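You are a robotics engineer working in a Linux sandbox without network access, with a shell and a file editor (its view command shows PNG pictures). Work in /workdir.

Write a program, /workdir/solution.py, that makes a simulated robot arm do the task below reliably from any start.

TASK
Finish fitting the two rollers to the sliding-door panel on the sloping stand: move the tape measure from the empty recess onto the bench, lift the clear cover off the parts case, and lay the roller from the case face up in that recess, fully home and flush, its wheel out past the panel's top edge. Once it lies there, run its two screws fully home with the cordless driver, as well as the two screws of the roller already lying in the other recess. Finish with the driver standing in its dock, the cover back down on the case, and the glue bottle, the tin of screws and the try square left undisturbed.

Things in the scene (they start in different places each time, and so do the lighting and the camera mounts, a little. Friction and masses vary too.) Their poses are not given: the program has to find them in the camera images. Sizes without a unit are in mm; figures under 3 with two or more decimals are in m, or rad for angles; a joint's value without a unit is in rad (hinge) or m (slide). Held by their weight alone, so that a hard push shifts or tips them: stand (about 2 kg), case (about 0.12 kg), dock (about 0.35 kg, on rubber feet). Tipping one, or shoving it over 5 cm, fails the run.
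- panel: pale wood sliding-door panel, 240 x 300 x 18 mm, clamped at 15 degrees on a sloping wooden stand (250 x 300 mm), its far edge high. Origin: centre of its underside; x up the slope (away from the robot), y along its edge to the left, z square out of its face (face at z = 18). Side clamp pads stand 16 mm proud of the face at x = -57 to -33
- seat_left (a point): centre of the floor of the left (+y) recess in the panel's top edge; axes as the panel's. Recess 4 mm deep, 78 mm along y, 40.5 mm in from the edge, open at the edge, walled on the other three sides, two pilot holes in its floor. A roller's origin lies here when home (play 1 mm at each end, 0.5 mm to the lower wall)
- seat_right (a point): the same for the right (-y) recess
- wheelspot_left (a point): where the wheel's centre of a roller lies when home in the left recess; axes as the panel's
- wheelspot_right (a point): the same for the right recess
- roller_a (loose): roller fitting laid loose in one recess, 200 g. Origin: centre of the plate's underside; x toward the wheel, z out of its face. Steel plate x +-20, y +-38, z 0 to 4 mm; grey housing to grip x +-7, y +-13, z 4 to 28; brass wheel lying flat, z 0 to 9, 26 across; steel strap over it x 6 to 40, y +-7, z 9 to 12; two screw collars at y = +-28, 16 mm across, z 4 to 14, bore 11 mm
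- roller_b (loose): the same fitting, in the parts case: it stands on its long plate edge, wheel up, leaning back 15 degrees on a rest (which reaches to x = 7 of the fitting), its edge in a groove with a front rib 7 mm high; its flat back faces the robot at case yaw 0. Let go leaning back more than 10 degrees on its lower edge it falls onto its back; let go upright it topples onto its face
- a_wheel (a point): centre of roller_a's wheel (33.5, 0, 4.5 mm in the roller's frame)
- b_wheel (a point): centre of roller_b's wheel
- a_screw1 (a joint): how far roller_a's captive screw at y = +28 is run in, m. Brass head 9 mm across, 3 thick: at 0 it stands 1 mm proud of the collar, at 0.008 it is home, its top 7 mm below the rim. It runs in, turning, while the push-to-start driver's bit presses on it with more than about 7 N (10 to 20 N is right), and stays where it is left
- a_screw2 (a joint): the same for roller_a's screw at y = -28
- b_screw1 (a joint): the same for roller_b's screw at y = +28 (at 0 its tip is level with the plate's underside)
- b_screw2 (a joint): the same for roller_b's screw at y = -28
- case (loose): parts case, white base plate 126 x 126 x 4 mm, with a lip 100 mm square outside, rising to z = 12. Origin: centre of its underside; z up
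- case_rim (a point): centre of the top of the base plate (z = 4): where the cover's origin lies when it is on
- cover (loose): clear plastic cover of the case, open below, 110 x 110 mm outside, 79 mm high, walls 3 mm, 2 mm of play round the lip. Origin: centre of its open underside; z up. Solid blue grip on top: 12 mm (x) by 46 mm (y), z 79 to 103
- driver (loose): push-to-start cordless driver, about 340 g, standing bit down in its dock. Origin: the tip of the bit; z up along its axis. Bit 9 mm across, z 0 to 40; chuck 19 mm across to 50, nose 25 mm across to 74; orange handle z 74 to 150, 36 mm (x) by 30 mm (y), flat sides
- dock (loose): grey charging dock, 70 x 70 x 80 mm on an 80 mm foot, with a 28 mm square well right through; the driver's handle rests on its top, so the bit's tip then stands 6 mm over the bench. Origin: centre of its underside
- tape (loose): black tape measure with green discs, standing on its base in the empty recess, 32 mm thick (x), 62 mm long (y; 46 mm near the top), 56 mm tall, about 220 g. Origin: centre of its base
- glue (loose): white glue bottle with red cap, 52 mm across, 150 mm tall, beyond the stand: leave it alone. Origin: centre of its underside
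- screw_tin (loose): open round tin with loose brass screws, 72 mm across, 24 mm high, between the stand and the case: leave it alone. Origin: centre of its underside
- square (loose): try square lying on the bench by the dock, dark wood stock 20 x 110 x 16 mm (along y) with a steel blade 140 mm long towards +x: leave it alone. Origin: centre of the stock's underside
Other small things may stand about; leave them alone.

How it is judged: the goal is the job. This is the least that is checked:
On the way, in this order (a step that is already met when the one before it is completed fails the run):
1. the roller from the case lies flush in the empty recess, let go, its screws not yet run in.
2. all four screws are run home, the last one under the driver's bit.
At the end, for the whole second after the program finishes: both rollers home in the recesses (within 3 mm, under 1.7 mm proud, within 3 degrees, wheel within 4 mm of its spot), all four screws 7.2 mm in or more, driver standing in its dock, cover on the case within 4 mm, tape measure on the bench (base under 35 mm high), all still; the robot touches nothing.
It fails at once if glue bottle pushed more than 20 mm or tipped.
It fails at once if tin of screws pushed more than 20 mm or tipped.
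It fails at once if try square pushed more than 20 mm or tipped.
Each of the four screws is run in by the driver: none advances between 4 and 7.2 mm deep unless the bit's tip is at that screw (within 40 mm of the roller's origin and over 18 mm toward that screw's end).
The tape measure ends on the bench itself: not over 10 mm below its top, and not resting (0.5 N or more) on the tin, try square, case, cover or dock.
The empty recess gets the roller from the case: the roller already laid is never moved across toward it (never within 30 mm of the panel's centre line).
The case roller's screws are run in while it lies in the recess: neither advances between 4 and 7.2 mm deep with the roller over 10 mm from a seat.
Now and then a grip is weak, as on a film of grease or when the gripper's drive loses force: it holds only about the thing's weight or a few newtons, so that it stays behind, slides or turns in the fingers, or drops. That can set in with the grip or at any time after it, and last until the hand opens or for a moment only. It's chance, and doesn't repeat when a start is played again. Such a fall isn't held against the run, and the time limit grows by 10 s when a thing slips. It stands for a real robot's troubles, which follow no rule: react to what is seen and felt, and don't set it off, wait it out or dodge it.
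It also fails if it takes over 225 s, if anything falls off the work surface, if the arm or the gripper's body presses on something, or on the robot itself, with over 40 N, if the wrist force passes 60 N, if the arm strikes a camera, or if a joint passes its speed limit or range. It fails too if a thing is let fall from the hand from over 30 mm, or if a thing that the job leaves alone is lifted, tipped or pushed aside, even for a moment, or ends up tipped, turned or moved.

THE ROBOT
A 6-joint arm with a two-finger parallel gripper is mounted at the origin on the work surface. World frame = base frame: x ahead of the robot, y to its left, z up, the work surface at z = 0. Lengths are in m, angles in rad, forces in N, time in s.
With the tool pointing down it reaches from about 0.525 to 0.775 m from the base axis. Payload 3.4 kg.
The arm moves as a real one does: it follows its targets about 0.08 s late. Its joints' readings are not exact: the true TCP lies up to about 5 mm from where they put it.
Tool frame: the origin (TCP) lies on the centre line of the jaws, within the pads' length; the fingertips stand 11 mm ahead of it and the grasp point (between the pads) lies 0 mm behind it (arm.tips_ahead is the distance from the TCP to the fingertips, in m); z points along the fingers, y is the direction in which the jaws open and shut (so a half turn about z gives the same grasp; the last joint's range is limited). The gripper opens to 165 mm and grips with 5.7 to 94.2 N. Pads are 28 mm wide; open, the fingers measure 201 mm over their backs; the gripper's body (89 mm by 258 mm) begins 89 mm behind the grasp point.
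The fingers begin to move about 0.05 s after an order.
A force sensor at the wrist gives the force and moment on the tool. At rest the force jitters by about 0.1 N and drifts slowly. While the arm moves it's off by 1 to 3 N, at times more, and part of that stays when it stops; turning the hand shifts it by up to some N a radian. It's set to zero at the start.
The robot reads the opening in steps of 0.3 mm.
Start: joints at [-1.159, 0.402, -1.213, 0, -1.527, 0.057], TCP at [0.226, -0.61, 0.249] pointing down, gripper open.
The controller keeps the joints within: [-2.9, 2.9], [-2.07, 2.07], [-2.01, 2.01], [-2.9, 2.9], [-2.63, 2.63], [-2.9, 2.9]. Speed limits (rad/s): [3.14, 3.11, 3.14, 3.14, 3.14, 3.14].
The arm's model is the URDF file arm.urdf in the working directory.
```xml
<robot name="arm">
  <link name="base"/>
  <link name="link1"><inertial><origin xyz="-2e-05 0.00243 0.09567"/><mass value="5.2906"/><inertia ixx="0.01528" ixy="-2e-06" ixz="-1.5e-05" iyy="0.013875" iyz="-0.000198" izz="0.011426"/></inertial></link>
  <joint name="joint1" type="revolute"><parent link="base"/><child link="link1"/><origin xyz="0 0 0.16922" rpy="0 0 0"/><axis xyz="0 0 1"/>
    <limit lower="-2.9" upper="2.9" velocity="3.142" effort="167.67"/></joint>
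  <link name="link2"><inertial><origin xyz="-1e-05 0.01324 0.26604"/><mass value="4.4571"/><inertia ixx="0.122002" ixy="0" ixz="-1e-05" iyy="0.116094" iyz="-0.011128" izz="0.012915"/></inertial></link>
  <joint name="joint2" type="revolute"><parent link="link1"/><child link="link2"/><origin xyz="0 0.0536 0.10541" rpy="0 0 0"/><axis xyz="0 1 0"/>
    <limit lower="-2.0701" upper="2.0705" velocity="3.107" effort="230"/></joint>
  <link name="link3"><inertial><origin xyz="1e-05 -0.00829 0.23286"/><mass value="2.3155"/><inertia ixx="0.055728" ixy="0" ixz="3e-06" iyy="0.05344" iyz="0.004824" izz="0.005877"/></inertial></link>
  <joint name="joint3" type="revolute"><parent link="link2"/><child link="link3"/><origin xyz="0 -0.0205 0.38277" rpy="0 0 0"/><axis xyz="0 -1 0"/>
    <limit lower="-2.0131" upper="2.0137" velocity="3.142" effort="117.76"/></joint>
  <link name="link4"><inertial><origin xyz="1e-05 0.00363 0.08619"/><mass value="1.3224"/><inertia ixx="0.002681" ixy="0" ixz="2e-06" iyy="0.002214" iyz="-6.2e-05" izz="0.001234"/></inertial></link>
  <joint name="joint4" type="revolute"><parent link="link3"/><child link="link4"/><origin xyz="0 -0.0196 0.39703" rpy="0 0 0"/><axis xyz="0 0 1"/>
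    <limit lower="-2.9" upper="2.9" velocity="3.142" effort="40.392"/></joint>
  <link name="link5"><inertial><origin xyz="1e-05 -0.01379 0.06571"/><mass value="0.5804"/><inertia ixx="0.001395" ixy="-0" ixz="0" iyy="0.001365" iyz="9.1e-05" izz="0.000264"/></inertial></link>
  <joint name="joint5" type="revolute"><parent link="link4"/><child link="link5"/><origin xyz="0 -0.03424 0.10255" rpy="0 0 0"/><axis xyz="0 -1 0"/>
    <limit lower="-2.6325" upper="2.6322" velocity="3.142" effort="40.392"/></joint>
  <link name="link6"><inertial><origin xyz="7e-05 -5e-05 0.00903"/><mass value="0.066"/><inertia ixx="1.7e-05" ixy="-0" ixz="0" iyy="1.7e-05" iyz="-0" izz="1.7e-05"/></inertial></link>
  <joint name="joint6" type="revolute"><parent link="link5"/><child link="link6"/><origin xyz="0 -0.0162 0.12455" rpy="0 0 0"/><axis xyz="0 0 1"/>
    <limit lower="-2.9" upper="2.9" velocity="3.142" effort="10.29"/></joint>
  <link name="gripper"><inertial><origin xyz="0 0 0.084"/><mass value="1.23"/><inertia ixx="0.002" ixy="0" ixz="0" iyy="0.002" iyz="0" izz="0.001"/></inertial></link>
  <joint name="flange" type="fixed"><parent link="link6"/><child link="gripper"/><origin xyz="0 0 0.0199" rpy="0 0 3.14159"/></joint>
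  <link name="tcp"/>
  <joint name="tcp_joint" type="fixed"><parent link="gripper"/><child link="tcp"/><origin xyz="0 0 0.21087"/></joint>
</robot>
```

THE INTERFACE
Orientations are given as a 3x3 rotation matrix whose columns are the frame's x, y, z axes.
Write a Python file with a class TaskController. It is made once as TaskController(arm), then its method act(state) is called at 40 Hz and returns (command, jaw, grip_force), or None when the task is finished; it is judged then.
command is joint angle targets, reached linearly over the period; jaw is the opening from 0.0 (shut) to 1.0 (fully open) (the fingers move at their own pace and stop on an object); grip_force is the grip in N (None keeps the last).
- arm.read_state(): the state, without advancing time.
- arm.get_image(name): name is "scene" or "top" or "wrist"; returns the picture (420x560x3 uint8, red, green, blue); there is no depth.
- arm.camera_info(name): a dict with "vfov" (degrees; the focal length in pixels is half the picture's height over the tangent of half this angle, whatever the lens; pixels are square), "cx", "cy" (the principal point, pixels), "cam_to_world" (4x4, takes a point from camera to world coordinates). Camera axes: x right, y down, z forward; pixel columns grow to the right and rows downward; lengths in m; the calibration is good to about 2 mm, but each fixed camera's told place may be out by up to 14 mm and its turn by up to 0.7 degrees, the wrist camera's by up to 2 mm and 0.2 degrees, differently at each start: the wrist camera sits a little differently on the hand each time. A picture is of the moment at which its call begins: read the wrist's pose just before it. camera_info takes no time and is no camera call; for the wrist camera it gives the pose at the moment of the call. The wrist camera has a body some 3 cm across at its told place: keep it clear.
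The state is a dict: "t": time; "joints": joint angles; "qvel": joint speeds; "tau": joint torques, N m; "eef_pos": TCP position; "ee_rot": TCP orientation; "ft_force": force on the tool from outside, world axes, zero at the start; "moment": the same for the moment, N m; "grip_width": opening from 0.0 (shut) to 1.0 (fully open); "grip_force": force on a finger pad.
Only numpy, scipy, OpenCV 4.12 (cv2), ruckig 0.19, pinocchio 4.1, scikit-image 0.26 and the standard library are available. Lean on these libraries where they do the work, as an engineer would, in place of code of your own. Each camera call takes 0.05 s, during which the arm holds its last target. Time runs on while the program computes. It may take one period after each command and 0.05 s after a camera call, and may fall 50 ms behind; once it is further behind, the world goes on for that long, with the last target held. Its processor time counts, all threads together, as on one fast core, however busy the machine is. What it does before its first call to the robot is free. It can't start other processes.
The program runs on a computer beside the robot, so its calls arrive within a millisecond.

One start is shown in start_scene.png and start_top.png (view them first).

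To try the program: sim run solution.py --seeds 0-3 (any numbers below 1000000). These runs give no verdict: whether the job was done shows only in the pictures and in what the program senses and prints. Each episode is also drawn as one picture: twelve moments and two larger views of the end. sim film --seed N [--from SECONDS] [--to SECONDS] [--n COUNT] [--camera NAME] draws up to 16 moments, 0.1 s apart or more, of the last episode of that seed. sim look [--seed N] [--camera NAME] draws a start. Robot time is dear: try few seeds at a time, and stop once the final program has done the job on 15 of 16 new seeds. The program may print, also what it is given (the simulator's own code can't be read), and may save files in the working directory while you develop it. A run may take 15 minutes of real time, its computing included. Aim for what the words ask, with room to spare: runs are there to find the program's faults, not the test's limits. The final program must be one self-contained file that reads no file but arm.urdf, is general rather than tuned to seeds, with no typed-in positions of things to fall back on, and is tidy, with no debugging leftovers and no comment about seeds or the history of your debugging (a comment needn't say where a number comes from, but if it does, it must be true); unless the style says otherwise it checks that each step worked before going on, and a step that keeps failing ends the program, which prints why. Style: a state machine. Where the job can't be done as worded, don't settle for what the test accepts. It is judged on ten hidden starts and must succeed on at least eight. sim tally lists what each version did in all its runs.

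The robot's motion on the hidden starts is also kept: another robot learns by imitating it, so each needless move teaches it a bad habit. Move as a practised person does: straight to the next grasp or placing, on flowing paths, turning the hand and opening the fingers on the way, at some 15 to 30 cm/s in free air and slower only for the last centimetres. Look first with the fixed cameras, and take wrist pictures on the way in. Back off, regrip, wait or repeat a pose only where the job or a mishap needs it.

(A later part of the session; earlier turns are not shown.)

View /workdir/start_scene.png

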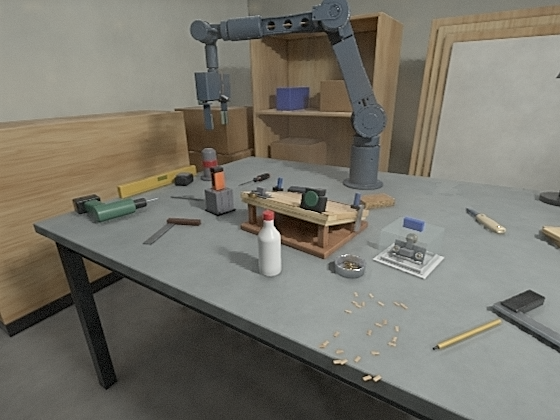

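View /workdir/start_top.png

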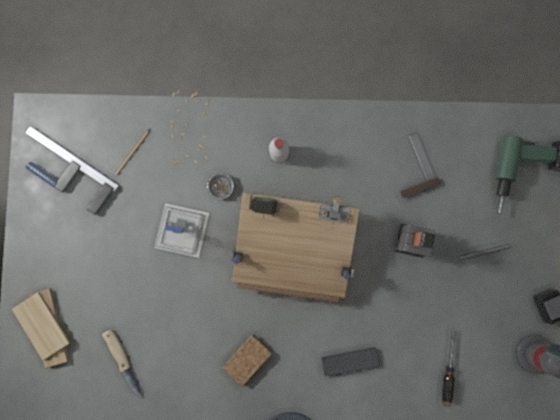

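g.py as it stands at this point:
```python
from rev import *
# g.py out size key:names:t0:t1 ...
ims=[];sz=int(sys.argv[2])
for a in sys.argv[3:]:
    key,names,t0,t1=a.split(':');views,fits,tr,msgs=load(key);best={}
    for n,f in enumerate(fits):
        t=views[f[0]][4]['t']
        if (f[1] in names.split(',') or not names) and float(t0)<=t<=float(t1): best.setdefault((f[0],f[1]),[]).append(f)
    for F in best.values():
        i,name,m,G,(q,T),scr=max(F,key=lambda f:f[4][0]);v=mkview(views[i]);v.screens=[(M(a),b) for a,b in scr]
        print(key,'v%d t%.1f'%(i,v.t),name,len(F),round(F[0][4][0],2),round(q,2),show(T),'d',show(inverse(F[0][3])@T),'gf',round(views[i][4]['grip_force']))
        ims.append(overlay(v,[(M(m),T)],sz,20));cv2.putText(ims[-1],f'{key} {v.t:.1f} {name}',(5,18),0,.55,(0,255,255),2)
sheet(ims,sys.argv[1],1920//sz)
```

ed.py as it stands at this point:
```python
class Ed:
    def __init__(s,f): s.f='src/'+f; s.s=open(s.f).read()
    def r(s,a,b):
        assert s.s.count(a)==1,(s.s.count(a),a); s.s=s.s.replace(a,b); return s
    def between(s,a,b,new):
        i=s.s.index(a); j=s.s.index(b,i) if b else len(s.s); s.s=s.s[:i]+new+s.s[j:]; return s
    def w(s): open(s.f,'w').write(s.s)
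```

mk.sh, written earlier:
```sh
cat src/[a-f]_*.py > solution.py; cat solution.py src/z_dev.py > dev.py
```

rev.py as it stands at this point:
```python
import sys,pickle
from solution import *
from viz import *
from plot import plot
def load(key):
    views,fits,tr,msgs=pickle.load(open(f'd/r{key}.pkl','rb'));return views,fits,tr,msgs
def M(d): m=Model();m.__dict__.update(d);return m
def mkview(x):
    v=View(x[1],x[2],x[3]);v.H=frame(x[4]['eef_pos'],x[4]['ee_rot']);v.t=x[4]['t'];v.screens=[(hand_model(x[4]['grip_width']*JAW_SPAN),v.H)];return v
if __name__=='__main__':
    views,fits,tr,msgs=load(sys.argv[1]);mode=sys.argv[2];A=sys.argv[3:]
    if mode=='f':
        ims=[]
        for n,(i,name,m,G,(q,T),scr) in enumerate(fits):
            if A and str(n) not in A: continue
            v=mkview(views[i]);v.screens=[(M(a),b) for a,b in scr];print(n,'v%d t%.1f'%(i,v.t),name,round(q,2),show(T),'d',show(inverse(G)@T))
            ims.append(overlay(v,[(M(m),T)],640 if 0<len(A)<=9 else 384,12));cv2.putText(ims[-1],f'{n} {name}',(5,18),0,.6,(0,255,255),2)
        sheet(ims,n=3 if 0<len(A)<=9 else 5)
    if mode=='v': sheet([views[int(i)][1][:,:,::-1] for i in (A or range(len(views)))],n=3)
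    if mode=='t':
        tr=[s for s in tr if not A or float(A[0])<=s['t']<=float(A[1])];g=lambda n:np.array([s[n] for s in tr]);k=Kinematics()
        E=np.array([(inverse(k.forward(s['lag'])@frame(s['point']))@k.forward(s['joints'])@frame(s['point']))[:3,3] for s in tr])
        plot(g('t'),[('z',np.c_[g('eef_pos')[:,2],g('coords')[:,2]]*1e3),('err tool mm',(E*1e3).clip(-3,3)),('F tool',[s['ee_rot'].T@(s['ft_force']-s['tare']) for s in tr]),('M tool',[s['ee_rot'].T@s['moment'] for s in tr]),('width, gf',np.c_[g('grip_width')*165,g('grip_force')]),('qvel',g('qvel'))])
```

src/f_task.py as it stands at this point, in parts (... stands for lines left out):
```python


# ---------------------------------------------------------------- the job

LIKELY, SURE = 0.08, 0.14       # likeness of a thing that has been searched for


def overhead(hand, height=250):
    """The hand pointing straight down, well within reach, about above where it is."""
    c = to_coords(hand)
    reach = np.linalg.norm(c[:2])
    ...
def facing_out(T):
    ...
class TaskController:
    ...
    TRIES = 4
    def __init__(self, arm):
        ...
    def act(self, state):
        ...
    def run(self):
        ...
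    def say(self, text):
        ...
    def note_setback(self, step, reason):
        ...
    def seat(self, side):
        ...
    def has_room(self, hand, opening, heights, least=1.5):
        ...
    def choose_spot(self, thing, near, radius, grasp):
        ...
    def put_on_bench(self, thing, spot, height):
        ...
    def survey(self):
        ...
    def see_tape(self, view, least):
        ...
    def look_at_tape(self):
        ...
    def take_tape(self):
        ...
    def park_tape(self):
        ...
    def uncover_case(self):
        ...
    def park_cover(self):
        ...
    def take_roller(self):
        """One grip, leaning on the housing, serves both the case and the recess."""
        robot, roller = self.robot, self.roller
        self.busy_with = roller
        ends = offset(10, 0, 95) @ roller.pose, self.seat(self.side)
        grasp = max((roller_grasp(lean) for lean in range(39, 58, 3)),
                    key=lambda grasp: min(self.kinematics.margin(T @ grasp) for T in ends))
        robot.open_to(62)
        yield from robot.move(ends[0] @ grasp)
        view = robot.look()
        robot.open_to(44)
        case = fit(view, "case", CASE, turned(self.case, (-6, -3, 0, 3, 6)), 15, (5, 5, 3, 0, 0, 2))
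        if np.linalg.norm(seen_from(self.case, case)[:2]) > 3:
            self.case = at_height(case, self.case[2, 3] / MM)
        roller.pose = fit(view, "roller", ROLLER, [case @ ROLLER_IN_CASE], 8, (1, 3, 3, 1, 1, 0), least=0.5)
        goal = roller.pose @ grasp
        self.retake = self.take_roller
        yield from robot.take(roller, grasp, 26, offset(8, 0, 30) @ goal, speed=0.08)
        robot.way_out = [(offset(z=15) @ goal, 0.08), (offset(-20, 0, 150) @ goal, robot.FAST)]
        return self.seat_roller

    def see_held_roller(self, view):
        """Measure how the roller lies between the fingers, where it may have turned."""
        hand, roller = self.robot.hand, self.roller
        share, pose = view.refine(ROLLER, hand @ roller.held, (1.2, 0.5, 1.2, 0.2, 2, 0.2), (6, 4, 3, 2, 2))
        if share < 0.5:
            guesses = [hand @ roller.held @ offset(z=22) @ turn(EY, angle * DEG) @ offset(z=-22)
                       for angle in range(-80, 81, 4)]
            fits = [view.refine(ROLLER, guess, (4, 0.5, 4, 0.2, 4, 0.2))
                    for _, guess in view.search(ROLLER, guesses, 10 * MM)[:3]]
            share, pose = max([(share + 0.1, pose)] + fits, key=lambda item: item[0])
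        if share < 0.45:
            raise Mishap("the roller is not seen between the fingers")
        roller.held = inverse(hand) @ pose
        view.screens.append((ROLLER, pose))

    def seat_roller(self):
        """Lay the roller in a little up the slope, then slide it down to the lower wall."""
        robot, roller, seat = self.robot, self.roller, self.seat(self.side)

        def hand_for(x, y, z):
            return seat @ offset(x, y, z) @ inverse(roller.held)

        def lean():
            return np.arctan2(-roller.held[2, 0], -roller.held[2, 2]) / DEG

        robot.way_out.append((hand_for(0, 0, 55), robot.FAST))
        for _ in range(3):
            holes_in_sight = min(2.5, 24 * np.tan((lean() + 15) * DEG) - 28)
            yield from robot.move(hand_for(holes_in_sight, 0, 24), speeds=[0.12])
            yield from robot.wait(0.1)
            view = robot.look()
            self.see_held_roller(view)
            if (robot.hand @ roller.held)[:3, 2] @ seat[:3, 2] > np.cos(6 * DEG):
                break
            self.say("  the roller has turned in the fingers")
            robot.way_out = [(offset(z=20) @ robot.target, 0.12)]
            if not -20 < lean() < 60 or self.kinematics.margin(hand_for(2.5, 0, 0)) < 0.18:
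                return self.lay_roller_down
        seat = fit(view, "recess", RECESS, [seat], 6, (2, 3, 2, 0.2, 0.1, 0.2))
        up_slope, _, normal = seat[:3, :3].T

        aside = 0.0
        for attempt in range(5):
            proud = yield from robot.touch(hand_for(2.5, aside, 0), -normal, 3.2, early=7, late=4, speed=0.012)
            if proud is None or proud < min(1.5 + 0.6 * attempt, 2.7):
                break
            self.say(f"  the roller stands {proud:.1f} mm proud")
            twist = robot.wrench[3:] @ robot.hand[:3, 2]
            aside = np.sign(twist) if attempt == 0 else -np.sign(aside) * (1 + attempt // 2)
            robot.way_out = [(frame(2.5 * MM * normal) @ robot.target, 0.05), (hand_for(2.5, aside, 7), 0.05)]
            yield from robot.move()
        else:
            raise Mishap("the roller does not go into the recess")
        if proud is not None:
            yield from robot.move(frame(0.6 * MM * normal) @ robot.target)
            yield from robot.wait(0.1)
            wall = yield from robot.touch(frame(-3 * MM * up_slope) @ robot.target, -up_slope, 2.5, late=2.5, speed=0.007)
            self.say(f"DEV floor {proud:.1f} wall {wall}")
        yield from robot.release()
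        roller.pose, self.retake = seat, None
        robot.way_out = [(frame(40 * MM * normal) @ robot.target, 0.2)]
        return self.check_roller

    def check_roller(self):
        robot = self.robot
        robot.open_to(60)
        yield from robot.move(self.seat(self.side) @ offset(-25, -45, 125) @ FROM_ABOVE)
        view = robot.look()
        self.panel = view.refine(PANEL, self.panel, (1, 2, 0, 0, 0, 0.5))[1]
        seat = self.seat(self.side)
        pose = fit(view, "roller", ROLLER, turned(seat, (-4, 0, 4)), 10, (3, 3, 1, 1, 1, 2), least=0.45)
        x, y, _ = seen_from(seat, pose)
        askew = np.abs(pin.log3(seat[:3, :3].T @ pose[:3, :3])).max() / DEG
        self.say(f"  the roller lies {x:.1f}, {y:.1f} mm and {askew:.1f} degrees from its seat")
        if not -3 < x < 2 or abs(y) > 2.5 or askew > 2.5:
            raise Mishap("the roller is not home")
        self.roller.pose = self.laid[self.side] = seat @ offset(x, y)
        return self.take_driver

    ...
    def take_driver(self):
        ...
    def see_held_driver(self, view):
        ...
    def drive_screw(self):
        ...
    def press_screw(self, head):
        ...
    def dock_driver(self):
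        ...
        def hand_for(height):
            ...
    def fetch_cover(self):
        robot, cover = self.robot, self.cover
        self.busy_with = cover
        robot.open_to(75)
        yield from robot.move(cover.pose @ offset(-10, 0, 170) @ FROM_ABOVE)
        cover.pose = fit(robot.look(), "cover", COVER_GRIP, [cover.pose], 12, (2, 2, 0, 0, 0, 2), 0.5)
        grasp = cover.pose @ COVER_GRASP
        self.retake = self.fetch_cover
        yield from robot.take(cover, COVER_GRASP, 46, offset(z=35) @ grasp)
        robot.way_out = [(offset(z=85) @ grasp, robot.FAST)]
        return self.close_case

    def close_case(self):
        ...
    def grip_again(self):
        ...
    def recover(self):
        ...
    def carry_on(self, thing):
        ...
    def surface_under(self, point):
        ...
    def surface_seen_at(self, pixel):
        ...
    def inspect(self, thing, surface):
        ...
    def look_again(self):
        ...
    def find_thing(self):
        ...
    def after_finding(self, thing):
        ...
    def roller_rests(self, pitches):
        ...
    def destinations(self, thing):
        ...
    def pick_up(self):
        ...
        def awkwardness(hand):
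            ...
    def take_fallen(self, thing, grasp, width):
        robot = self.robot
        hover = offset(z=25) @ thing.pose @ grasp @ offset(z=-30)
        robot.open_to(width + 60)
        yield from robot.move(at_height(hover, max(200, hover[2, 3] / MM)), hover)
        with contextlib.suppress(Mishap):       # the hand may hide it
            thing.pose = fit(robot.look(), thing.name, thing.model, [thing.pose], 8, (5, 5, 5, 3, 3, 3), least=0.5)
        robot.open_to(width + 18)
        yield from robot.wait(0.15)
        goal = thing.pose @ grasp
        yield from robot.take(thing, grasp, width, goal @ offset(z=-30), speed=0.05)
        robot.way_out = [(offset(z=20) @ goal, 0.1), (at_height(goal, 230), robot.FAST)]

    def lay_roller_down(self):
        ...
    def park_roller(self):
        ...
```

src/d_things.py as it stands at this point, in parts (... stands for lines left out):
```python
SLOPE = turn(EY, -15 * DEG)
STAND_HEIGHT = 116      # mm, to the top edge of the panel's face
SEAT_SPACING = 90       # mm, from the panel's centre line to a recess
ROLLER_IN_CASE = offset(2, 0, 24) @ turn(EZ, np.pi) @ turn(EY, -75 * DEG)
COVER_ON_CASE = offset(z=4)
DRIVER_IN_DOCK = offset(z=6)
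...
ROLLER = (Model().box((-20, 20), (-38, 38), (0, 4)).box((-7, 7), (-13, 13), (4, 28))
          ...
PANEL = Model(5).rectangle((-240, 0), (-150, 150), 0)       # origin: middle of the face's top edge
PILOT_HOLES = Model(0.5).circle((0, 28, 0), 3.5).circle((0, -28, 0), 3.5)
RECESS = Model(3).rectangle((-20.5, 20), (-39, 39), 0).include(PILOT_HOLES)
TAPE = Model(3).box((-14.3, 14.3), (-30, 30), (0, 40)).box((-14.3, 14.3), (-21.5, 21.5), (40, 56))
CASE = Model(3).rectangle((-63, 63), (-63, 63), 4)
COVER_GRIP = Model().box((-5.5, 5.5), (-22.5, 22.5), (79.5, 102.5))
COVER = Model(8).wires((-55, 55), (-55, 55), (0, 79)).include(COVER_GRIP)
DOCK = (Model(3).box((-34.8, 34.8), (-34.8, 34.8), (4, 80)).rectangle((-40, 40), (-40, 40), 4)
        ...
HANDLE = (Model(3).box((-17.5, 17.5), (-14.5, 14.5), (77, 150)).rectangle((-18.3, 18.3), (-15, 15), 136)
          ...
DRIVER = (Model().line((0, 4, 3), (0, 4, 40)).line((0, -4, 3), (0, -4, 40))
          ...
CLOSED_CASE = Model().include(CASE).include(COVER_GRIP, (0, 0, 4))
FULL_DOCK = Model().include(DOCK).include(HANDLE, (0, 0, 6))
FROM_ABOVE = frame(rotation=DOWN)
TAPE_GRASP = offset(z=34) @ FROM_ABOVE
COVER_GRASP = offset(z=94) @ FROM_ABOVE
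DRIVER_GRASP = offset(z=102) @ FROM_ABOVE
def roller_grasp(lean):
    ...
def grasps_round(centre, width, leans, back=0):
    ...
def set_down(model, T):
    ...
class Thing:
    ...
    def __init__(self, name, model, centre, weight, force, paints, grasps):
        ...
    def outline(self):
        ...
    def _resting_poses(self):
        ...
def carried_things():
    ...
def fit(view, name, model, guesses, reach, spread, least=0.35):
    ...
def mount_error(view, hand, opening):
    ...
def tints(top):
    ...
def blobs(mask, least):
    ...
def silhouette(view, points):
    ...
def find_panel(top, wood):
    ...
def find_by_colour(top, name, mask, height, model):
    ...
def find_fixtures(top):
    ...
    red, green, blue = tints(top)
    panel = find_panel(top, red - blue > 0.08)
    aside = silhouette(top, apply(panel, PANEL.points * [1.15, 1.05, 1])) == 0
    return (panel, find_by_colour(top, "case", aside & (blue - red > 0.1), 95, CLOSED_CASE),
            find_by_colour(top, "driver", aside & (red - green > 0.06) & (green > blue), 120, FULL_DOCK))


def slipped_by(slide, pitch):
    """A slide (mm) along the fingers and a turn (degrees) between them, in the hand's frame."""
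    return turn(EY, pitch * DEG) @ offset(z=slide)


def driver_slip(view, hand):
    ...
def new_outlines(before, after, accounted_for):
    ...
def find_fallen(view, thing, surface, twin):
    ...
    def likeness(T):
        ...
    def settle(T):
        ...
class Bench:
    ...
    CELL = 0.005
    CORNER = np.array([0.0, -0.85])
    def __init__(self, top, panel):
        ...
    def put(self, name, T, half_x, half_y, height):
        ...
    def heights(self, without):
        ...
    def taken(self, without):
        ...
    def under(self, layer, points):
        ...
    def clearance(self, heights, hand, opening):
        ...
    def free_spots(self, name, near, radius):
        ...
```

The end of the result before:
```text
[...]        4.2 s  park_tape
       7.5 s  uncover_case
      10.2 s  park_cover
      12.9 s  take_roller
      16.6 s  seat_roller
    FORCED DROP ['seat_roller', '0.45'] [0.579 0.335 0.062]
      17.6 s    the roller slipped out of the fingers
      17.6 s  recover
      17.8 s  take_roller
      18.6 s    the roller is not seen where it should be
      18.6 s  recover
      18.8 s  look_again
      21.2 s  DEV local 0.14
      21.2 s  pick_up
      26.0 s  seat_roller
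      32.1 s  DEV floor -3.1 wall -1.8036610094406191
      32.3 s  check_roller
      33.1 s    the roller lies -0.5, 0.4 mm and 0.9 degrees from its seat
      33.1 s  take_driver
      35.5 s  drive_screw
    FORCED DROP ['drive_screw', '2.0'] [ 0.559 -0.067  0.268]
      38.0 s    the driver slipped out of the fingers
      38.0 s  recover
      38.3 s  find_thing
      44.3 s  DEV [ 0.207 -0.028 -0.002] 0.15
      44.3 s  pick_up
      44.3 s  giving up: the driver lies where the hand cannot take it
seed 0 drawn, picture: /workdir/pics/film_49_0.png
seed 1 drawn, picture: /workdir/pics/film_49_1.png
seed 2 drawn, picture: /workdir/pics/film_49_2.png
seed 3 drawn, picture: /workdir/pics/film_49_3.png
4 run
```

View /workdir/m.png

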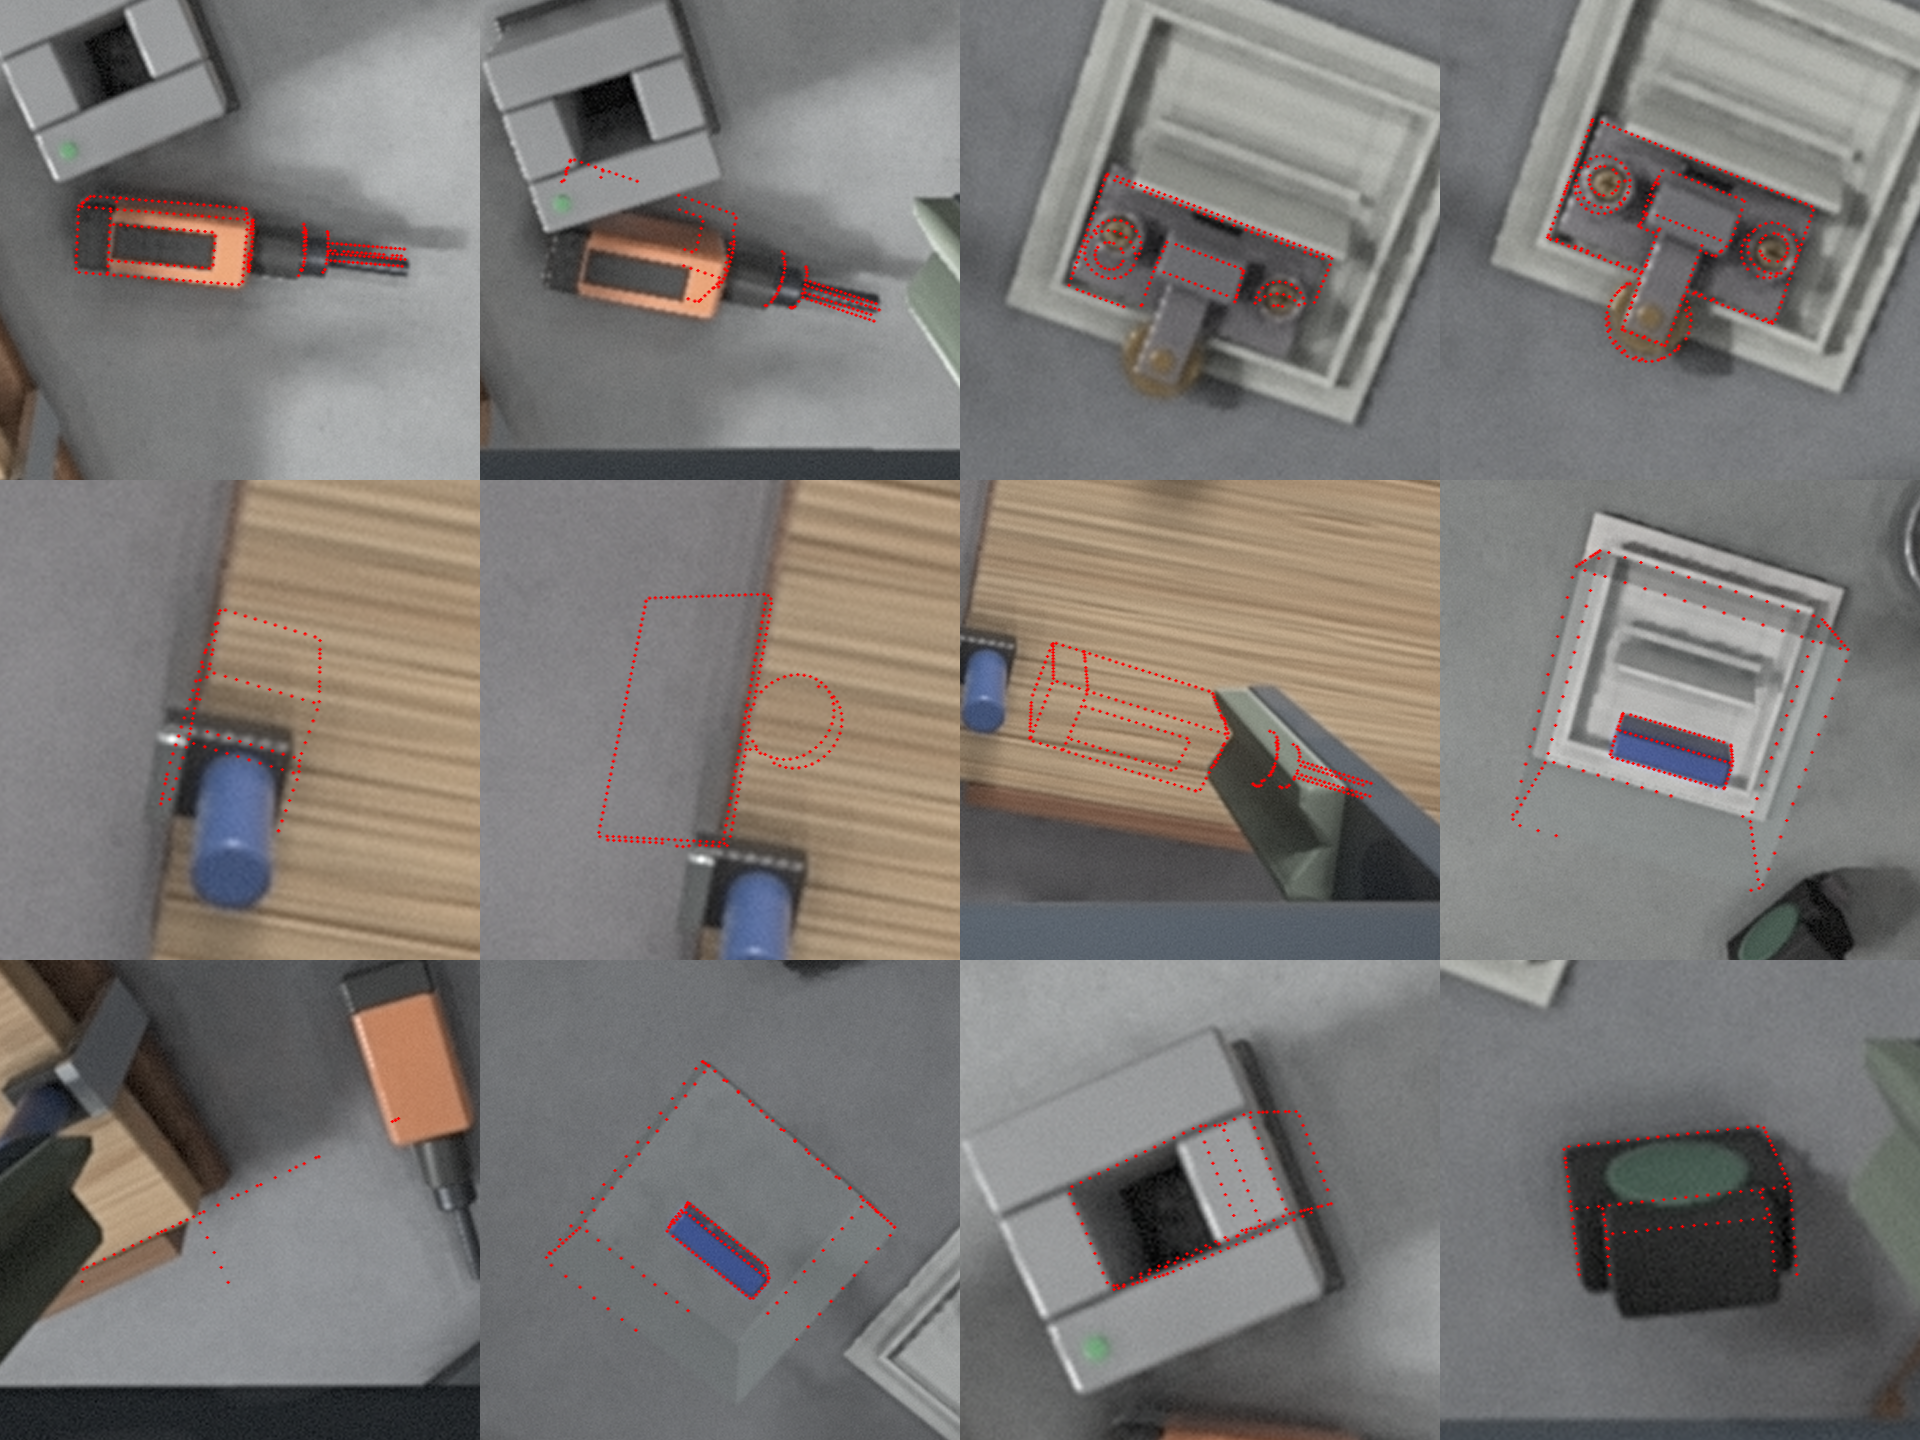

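```bash
cd /workdir; sed -i "s/hand_model(x\[4\]\['grip_width'\]\*JAW_SPAN)/hand_model(x[4]['grip_width']*165)/" rev.py; for k in 531871 504470 522913 535012; do cp d/r$k.pkl d/r${k}y.pkl; done; python3 g.py m0.png 384 531871:ROLLER,RECESS:45:89 504470:ROLLER,RECESS:30:45 535012:ROLLER,RECESS:19:33 522913:DRIVER:30:33 535012:DRIVER:40:46
```

View /workdir/m0.png

```text
531871 v13 t52.3 ROLLER 16 0.31 0.78 [523.6 273.8  -1.6] [  1.4 -14.5 112.7] d [-59.7  77.  -17.7] [-69.8  11.1 -47.5] gf 0
531871 v14 t55.0 ROLLER 1 0.64 0.64 [526.2 270.6  -3.2] [  0.5  -9.8 112.7] d [-1.5 -0.1 -0.5] [-0.1  2.7 -0.3] gf 0
531871 v15 t58.3 ROLLER 16 0.78 0.83 [523.7 273.6  -1.8] [ -0.2 -11.6 113.4] d [ 0.5 -0.9  1.4] [-0.6 -1.8  0.6] gf 0
531871 v16 t60.7 ROLLER 1 0.66 0.66 [527.4 270.6  -4.6] [ -2.2 -10.  114. ] d [-1.  -0.3 -0.3] [-1.9  2.   0.4] gf 0
531871 v17 t63.9 ROLLER 16 0.38 0.76 [500.7 255.6  -2.6] [  1.2  -2.6 101.5] d [ 3.3 19.5  3.6] [  1.2   7.6 -36.3] gf 0
531871 v19 t72.3 ROLLER 16 0.29 0.75 [502.2 256.1   2.2] [  0.2  -2.4 101.5] d [ 3.2 18.3  8.4] [  0.2   7.8 -36.3] gf 0
531871 v20 t75.1 ROLLER 15 0.28 0.39 [667.   14.3 144.6] [-178.7  -49.3  173.1] d [-10.1 -14.   18.9] [-178.5  -64.1    0.2] gf 0
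531871 v21 t77.9 ROLLER 16 0.32 0.75 [500.8 255.7  -2.1] [  1.1  -1.4 101.6] d [ 3.2 19.5  4.2] [  1.1   8.8 -36.1] gf 0
531871 v22 t80.3 ROLLER 1 0.69 0.69 [502.3 254.2  -1.3] [  0.6  -1.8 100.8] d [-0.5  0.4 -1.2] [ 1.9  0.7 -1.1] gf 0
531871 v23 t84.5 ROLLER 1 0.67 0.67 [601.2  35.8 126.2] [  0.1 -15.1  -7.3] d [-0.7 -0.3 -0.2] [-0.  -0.2 -0.1] gf 90
531871 v23 t84.5 RECESS 1 0.77 0.77 [622.2  32.1 110.7] [  0.2 -14.8  -7.2] d [ 0.9 -0.3  2.1] [ 0.1 -0.   0.1] gf 90
531871 v24 t88.5 ROLLER 1 0.79 0.79 [620.7  32.1 108.7] [ -0.6 -13.6  -6.6] d [-0.2  0.1  0.4] [-0.6  1.2  0.4] gf 0
504470 v10 t34.6 ROLLER 15 0.78 0.78 [419.5 -87.5  58.5] [  0.4 -13.6   6.1] d [-0.8  0.5 -0.5] [0.2 1.4 0.1] gf 0
504470 v11 t36.7 ROLLER 1 0.68 0.68 [420.3 -88.6  60.9] [  0.1 -13.8   5.9] d [0.6 0.4 0.3] [ 0.5 -1.2 -0.3] gf 0
504470 v12 t40.3 ROLLER 1 0.78 0.78 [603.  -82.  127.6] [  0.1 -14.8   6. ] d [-0.2 -0.2  0. ] [-0.1  0.2 -0.1] gf 90
504470 v12 t40.3 RECESS 1 0.69 0.69 [614.9 -81.3 107.3] [  0.1 -15.    5.8] d [ 0.2 -0.1  0.5] [-0.1 -0.  -0.1] gf 90
504470 v13 t44.6 ROLLER 1 0.74 0.74 [615.2 -79.  107.6] [  1.1 -14.2   5.4] d [0.4 0.5 0.9] [ 0.7  0.8 -1. ] gf 0
535012 v6 t21.2 ROLLER 16 0.27 0.79 [508.  328.1  12.8] [   1.   -15.  -172.9] d [ -5.   11.1 -49.1] [ 0.9 60.6 24. ] gf 0
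535012 v7 t24.3 ROLLER 1 0.71 0.71 [506.  327.1   7.1] [   0.4  -15.  -173.2] d [-3.2  0.1 -5.1] [-0.7  0.8 -0.4] gf 0
535012 v8 t29.2 ROLLER 1 0.73 0.73 [ 564.9 -135.3  125.9] [  0.2 -13.9   1.2] d [-0.6 -0.3  0. ] [-0.1  0.8  0.1] gf 90
535012 v8 t29.2 RECESS 1 0.66 0.66 [ 587.2 -135.8  111. ] [  0.4 -14.8   0.9] d [1.5 0.1 3. ] [-0.   0.  -0.1] gf 90
522913 v10 t32.8 DRIVER 15 0.35 0.54 [339.6 -38.   14. ] [ 86.6  -4.  -58.1] d [-11.4   1.3   2.5] [-2.  11.8  4.2] gf 0
535012 v13 t44.3 DRIVER 15 0.68 0.75 [228.6 -93.2  11. ] [-89.6   1.3  14.2] d [14.8 -1.3  1.4] [   0.     5.8 -178.8] gf 0
```

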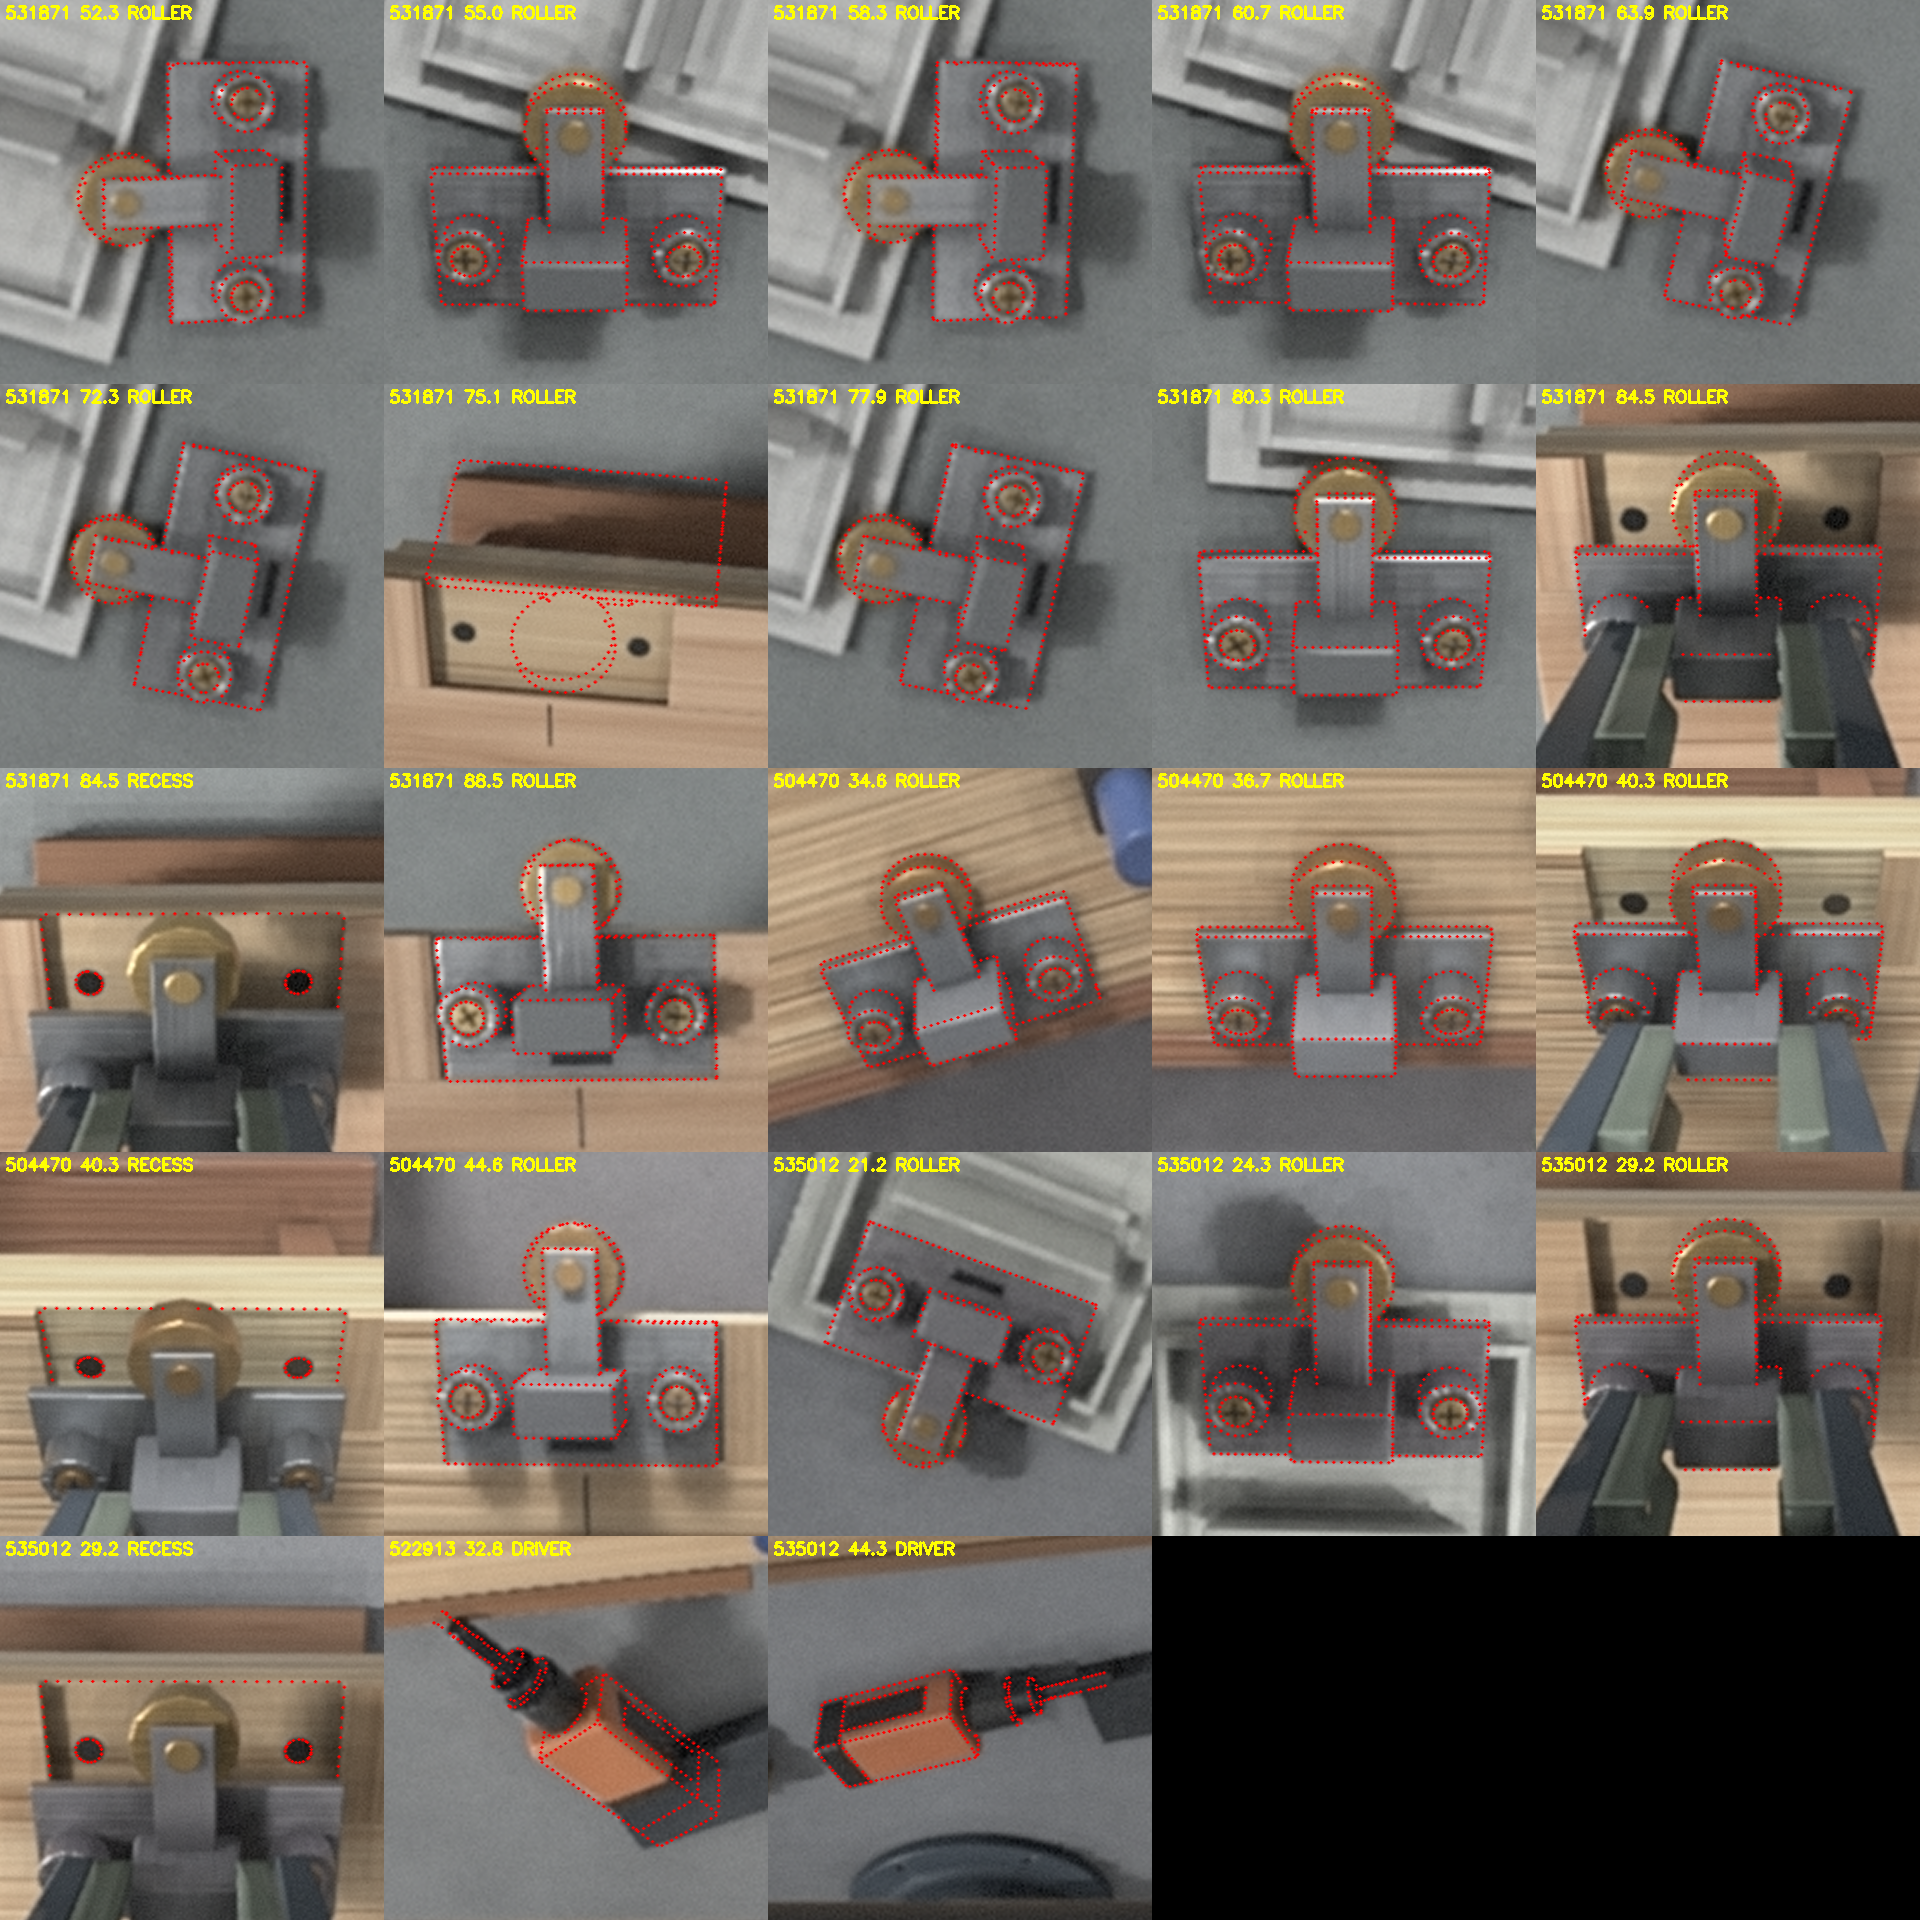

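```bash
cd /workdir; python3 - <<'E'
from ed import Ed
e=Ed('f_task.py')
e.r("0.08, 0.14 ","0.06, 0.09 ")
e.r('''least=0.5)
        robot.open_to(width + 18)''','''least=0.5)
        thing.pose = frame(max(self.case[2, 3] - thing.outline()[:, 2].min(), 0) * EZ) @ thing.pose
        robot.open_to(width + 18)''')
e.r("(1.2, 0.5, 1.2, 0.2, 2, 0.2)","(1.5, 0.5, 2, 0.2, 2, 0.2)").r("(2, 3, 2, 0.2, 0.1, 0.2)","(2, 3, 2 if lean() > 25 else 0.5, 0.2, 0.1, 0.2)").r("frame(0.6 * MM * normal)","frame(0.9 * MM * normal)").r("-3 < x < 2 ","-3 < x < 1.5 ")
e.r('''        cover.pose = fit(robot.look(), "cover"''','''        if not shows_driver(robot.look("top"), self.driver.pose):
            self.busy_with, self.retake = self.driver, None
            raise Mishap("the driver does not stand in its dock")
        cover.pose = fit(robot.look(), "cover"''')
e.w()
e=Ed('d_things.py').r("def slipped_by",'''def shows_driver(top, pose):
    """Whether the top picture has orange where the driver's handle should be."""
    red, green, blue = top.smooth[silhouette(top, apply(pose, HANDLE.points)) > 0].T
    return np.count_nonzero(red - green > 0.05 * (red + green + blue)) > 25


def slipped_by''').w()
E
sh mk.sh; : > drops.txt; cat > t2.py <<'E'
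from rev import *
import glob
for f in sorted(glob.glob('d/s[0-9]*.pkl')):
    o=pickle.load(open(f,'rb'));top=View(*o['top'],np.eye(4));P,C,D=find_fixtures(top)
    r,g,b=top.smooth[silhouette(top,apply(D@DRIVER_IN_DOCK,HANDLE.points))>0].T;print(np.count_nonzero(r-g>.05*(r+g+b)),show(D),show(C))
E
python3 t2.py; cat > sum.py <<'E'
import sys,re
for l in sys.stdin:
    l=l.rstrip()
    if re.search(r'\d s  [a-z_]+$|printed|drawn',l): continue
    m=re.search(r'DEV slip (.*)|DEV met (\S+ stop \S+)|ran (\S+) mm to its',l)
    if m: print(' ['+[g for g in m.groups() if g][0].replace(' stop ','>')+']',end='');continue
    if l.startswith('seed'): print('\n'+l,end='');continue
    l=re.sub(r'peaks \(.*?\):|from its seat|from the case.s centre|DEV ','',l);print(' |',re.sub(r'\s+',' ',l).strip(),end='')
E
sim run dev.py --seeds 11-22 > o1.txt; python3 sum.py < o1.txt
```

```text
119 [ 595.1 -297.3   -0. ] [ -0.    0.  -15.8] [556.8 321.8   0. ] [-0.  -0.  -2.6]
125 [ 552.7 -327.6    0. ] [ -0.    0.  -16.6] [535.8 316.4   0. ] [-0.  -0.   0.6]
102 [ 551.6 -310.9   -0. ] [-0.  -0.  16.6] [542.5 344.5   0. ] [ 0.  -0.  -5.7]
118 [ 584.1 -316.8    0. ] [-0.  -0.  -1.3] [542.7 332.2  -0. ] [-0.   0.  13.3]
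127 [ 556.8 -308.8   -0. ] [-0.  -0.   6.6] [536.5 331.   -0. ] [-0.   0.  10.9]
127 [ 585.2 -309.6    0. ] [ 0.  -0.  -5.3] [542.4 336.4   0. ] [ 0.   0.  -2.2]
127 [ 600.8 -300.3   -0. ] [-0. -0. 14.] [539.9 311.9   0. ] [-0.  -0.  13.7]
116 [ 556.4 -322.    -0. ] [-0.   0.  -0.4] [531.2 361.    0. ] [0.  0.  5.9]
129 [ 600.6 -356.4   -0. ] [-0.  -0.  13.8] [551.8 321.3   0. ] [0.  0.  6.8]
130 [ 551.7 -347.9    0. ] [  0.   -0.  -17.7] [538.6 310.5   0. ] [0.  0.  8.6]
114 [ 550.6 -357.5    0. ] [-0.  -0.   8.9] [565.7 299.3  -0. ] [-0.   0.   9.6]
125 [ 588.9 -338.2    0. ] [ 0.   0.  -0.1] [541.3 344.    0. ] [ 0. -0.  9.]

seed 11: ran (57.67 s, 0.19 s of it while the program computed) | {'wrist_N': 18.83, 'joint_speed': 0.68} | key 511223 | 22.2 s floor -0.7 wall -0.10003667059284661 | 23.8 s the roller lies 0.2, -0.2 mm and 0.5 degrees [0.4 0.4] [2.5>10.8] [8.3] [0.4 0.2] [2.2>10.4] [8.2] [0.1 0.3] [1.4>9.6] [8.1] [0.4 0.3] [1.4>9.4] [7.9] [0.1 -0.3] | 47.3 s dock -0.14011770641496335 | 56.2 s the cover lies -0.2, -0.8 mm | 56.2 s 0.33210066023091345 | 56.2 s the job is done
seed 12: ran (57.15 s, 0.17 s of it while the program computed) | {'wrist_N': 19.79, 'joint_speed': 0.67} | key 523997 | 4.7 s the grip on the tape measure has gone weak | 23.2 s floor -0.1 wall 0.07410603664894085 | 24.7 s the roller lies -0.4, 0.6 mm and 0.3 degrees [0.8 0.7] [-0.6>7.6] [8.2] [0.7 0.5] [-0.8>7.4] [8.2] [0.4 0.7] [-0.2>7.2] [7.5] [0.4 0.8] [-0.5>7.2] [7.7] [0.1 0.0] | 47.0 s dock -0.005166072707438185 | 55.7 s the cover lies 0.3, -0.5 mm | 55.7 s 0.41431962120624943 | 55.7 s the job is done
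seed 13: ran (55.71 s, 0.08 s of it while the program computed) | {'wrist_N': 19.7, 'joint_speed': 0.65} | key 542795 | 22.3 s floor 0.3 wall 1.4095147896133644 | 23.8 s the roller lies -0.7, -0.2 mm and 0.2 degrees [0.5 0.2] [1.2>8.1] [7.0] [0.3 0.1] [0.6>7.9] [7.4] [-0.1 0.0] [-0.6>7.7] [8.3] [0.1 0.3] [-0.9>7.4] [8.3] [0.3 -0.2] | 45.7 s dock -0.15750530426179854 | 54.4 s the cover lies 0.7, -0.7 mm | 54.4 s 0.3820486831845882 | 54.4 s the job is done
seed 14: ran (1.35 s) | {'wrist_N': 0.03, 'joint_speed': 0.0} | key 538605 | 0.0 s giving up: the panel is not in the top picture
seed 15: ran (57.92 s, 0.07 s of it while the program computed) | {'wrist_N': 19.1, 'joint_speed': 0.68} | key 520433 | 22.2 s floor -1.3 wall -0.7188891457510399 | 23.7 s the roller lies -2.5, -1.0 mm and 1.2 degrees [0.2 -0.2] [1.9>10.2] [8.3] [0.1 0.1] [1.7>9.8] [8.2] [-0.0 -0.3] [2.5>9.9] [7.4] [0.2 -0.1] [2.3>9.7] [7.4] [-0.1 -0.6] | 47.5 s dock -0.1033666777582598 | 56.5 s the cover lies 0.3, -0.5 mm | 56.5 s 0.278652861840159 | 56.5 s the job is done
seed 16: ran (56.43 s) | {'wrist_N': 19.53, 'joint_speed': 0.65} | key 513666 | 21.6 s floor -0.7 wall -0.043830944962684686 | 23.1 s the roller lies -0.4, -0.3 mm and 1.3 degrees [0.4 1.1] [1.3>9.6] [8.3] [0.1 1.0] [1.2>9.4] [8.2] [0.1 1.1] [1.6>9.2] [7.6] [0.2 0.9] [1.0>9.2] [8.2] [0.1 0.0] | 46.4 s dock 0.08769108116291058 | 55.1 s the cover lies 0.5, -0.6 mm | 55.1 s -0.017103773909801778 | 55.1 s the job is done
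seed 17: ran (56.4 s, 0.07 s of it while the program computed) | {'wrist_N': 19.07, 'joint_speed': 0.69} | key 542035 | 21.9 s floor -1.0 wall -0.8543693596727382 | 23.4 s the roller lies -2.0, -0.6 mm and 1.5 degrees [0.6 -0.2] [1.0>9.3] [8.3] [0.1 -0.4] [0.9>9.2] [8.3] [0.4 -0.1] [1.8>8.8] [7.0] [0.0 -0.3] [1.5>8.7] [7.2] [-0.1 0.1] | 46.3 s dock -0.025489944762591144 | 55.0 s the cover lies 0.4, -0.7 mm | 55.0 s 0.42202658231320356 | 55.0 s the job is done
seed 18: ran (58.32 s, 0.09 s of it while the program computed) | {'wrist_N': 19.2, 'joint_speed': 0.7} | key 531494 | 10.5 s the grip on the cover has gone weak | 11.4 s the grip on the cover has gone weak | 18.7 s the grip on the roller has gone weak | 24.8 s floor 0.0 wall 1.3179410390086814 | 26.3 s the roller lies -0.4, -0.3 mm and 0.2 degrees [0.3 -0.1] [-0.5>7.5] [7.9] [0.3 0.2] [-0.9>7.4] [8.3] [0.0 -0.2] [-0.9>7.4] [8.3] [0.2 0.3] [-1.0>7.3] [8.3] [-0.1 -0.5] | 48.0 s dock 0.07245670507952107 | 56.9 s the cover lies 0.3, -0.6 mm | 56.9 s 0.35646107139102046 | 56.9 s the job is done
seed 19: ran (63.93 s) | {'wrist_N': 19.75, 'joint_speed': 0.66} | key 546179 | 10.4 s the grip on the cover has gone weak | 23.1 s floor -0.1 wall 0.3192278398050049 | 24.6 s the roller lies -0.6, -0.9 mm and 1.2 degrees [0.6 -0.2] [2.4>4.6] | 32.8 s screw 1 stopped after 2.1 mm [0.5 -0.3] [3.8>4.6] | 35.4 s screw 1 stopped after 2.1 mm [0.3 -0.4] [4.5>10.8] [8.4] [0.3 -0.4] [2.3>10.5] [8.3] [0.2 0.0] [1.6>9.5] [7.9] [0.3 0.0] [2.6>9.3] [6.7] [0.2 -0.1] | 53.9 s dock -0.04911396716876515 | 62.6 s the cover lies 0.3, -0.0 mm | 62.6 s 0.4122136525142872 | 62.6 s the job is done
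seed 20: ran (56.4 s, 0.1 s of it while the program computed) | {'wrist_N': 19.51, 'joint_speed': 0.67} | key 541206 | 10.7 s the grip on the cover has gone weak | 23.7 s floor -2.0 wall None | 25.2 s the roller lies -0.8, 0.4 mm and 0.9 degrees [1.3 -0.2] [-0.9>6.2] [7.1] [1.1 -0.3] [-1.7>6.1] [7.8] [1.2 -0.2] [-2.0>6.3] [8.4] [0.9 -0.3] [-2.1>6.2] [8.3] [1.1 -0.5] | 46.1 s dock 2.5348011365821517 | 55.0 s the cover lies 0.1, -0.3 mm | 55.0 s 0.29941246988927916 | 55.0 s the job is done
seed 21: ran (68.86 s, 0.06 s of it while the program computed) | {'wrist_N': 20.18, 'joint_speed': 0.66} | key 540220 | 22.4 s floor 0.0 wall 0.8018652561002444 | 23.9 s the roller lies -1.6, 0.2 mm and 1.3 degrees [0.4 -0.1] | 32.2 s the driver slides in the fingers | 34.6 s the driver has slipped -7.3 mm and 1.3 degrees [-7.3 1.3] | 36.2 s dock 4.823632507945444 [0.3 -0.1] [8.8>9.1] [8.2] [-0.3 -0.4] [1.0>8.9] [7.9] [-0.5 -0.3] [0.7>9.0] [8.3] [-0.1 -0.1] [0.6>8.9] [8.3] [-1.0 -0.8] | 58.5 s dock 0.030029017623001142 | 67.5 s the cover lies 0.5, -0.7 mm | 67.5 s 0.3546850294716686 | 67.5 s the job is done
seed 22: ran (57.26 s, 0.08 s of it while the program computed) | {'wrist_N': 25.48, 'joint_speed': 0.69} | key 507771 | 22.1 s floor -1.1 wall -0.9471153180982035 | 23.6 s the roller lies -0.9, 1.0 mm and 0.4 degrees [-0.0 -0.7] [3.3>10.3] [7.0] [-0.8 -1.2] [1.9>10.1] [8.2] [-0.5 -0.8] [1.3>9.7] [8.4] [-0.8 -1.0] [1.2>9.4] [8.3] [-1.1 -1.1] | 46.9 s dock -0.22831112914994955 | 55.9 s the cover lies 0.0, 0.0 mm | 55.9 s 0.33819671108106797 | 55.9 s the job is done | 12 run
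```

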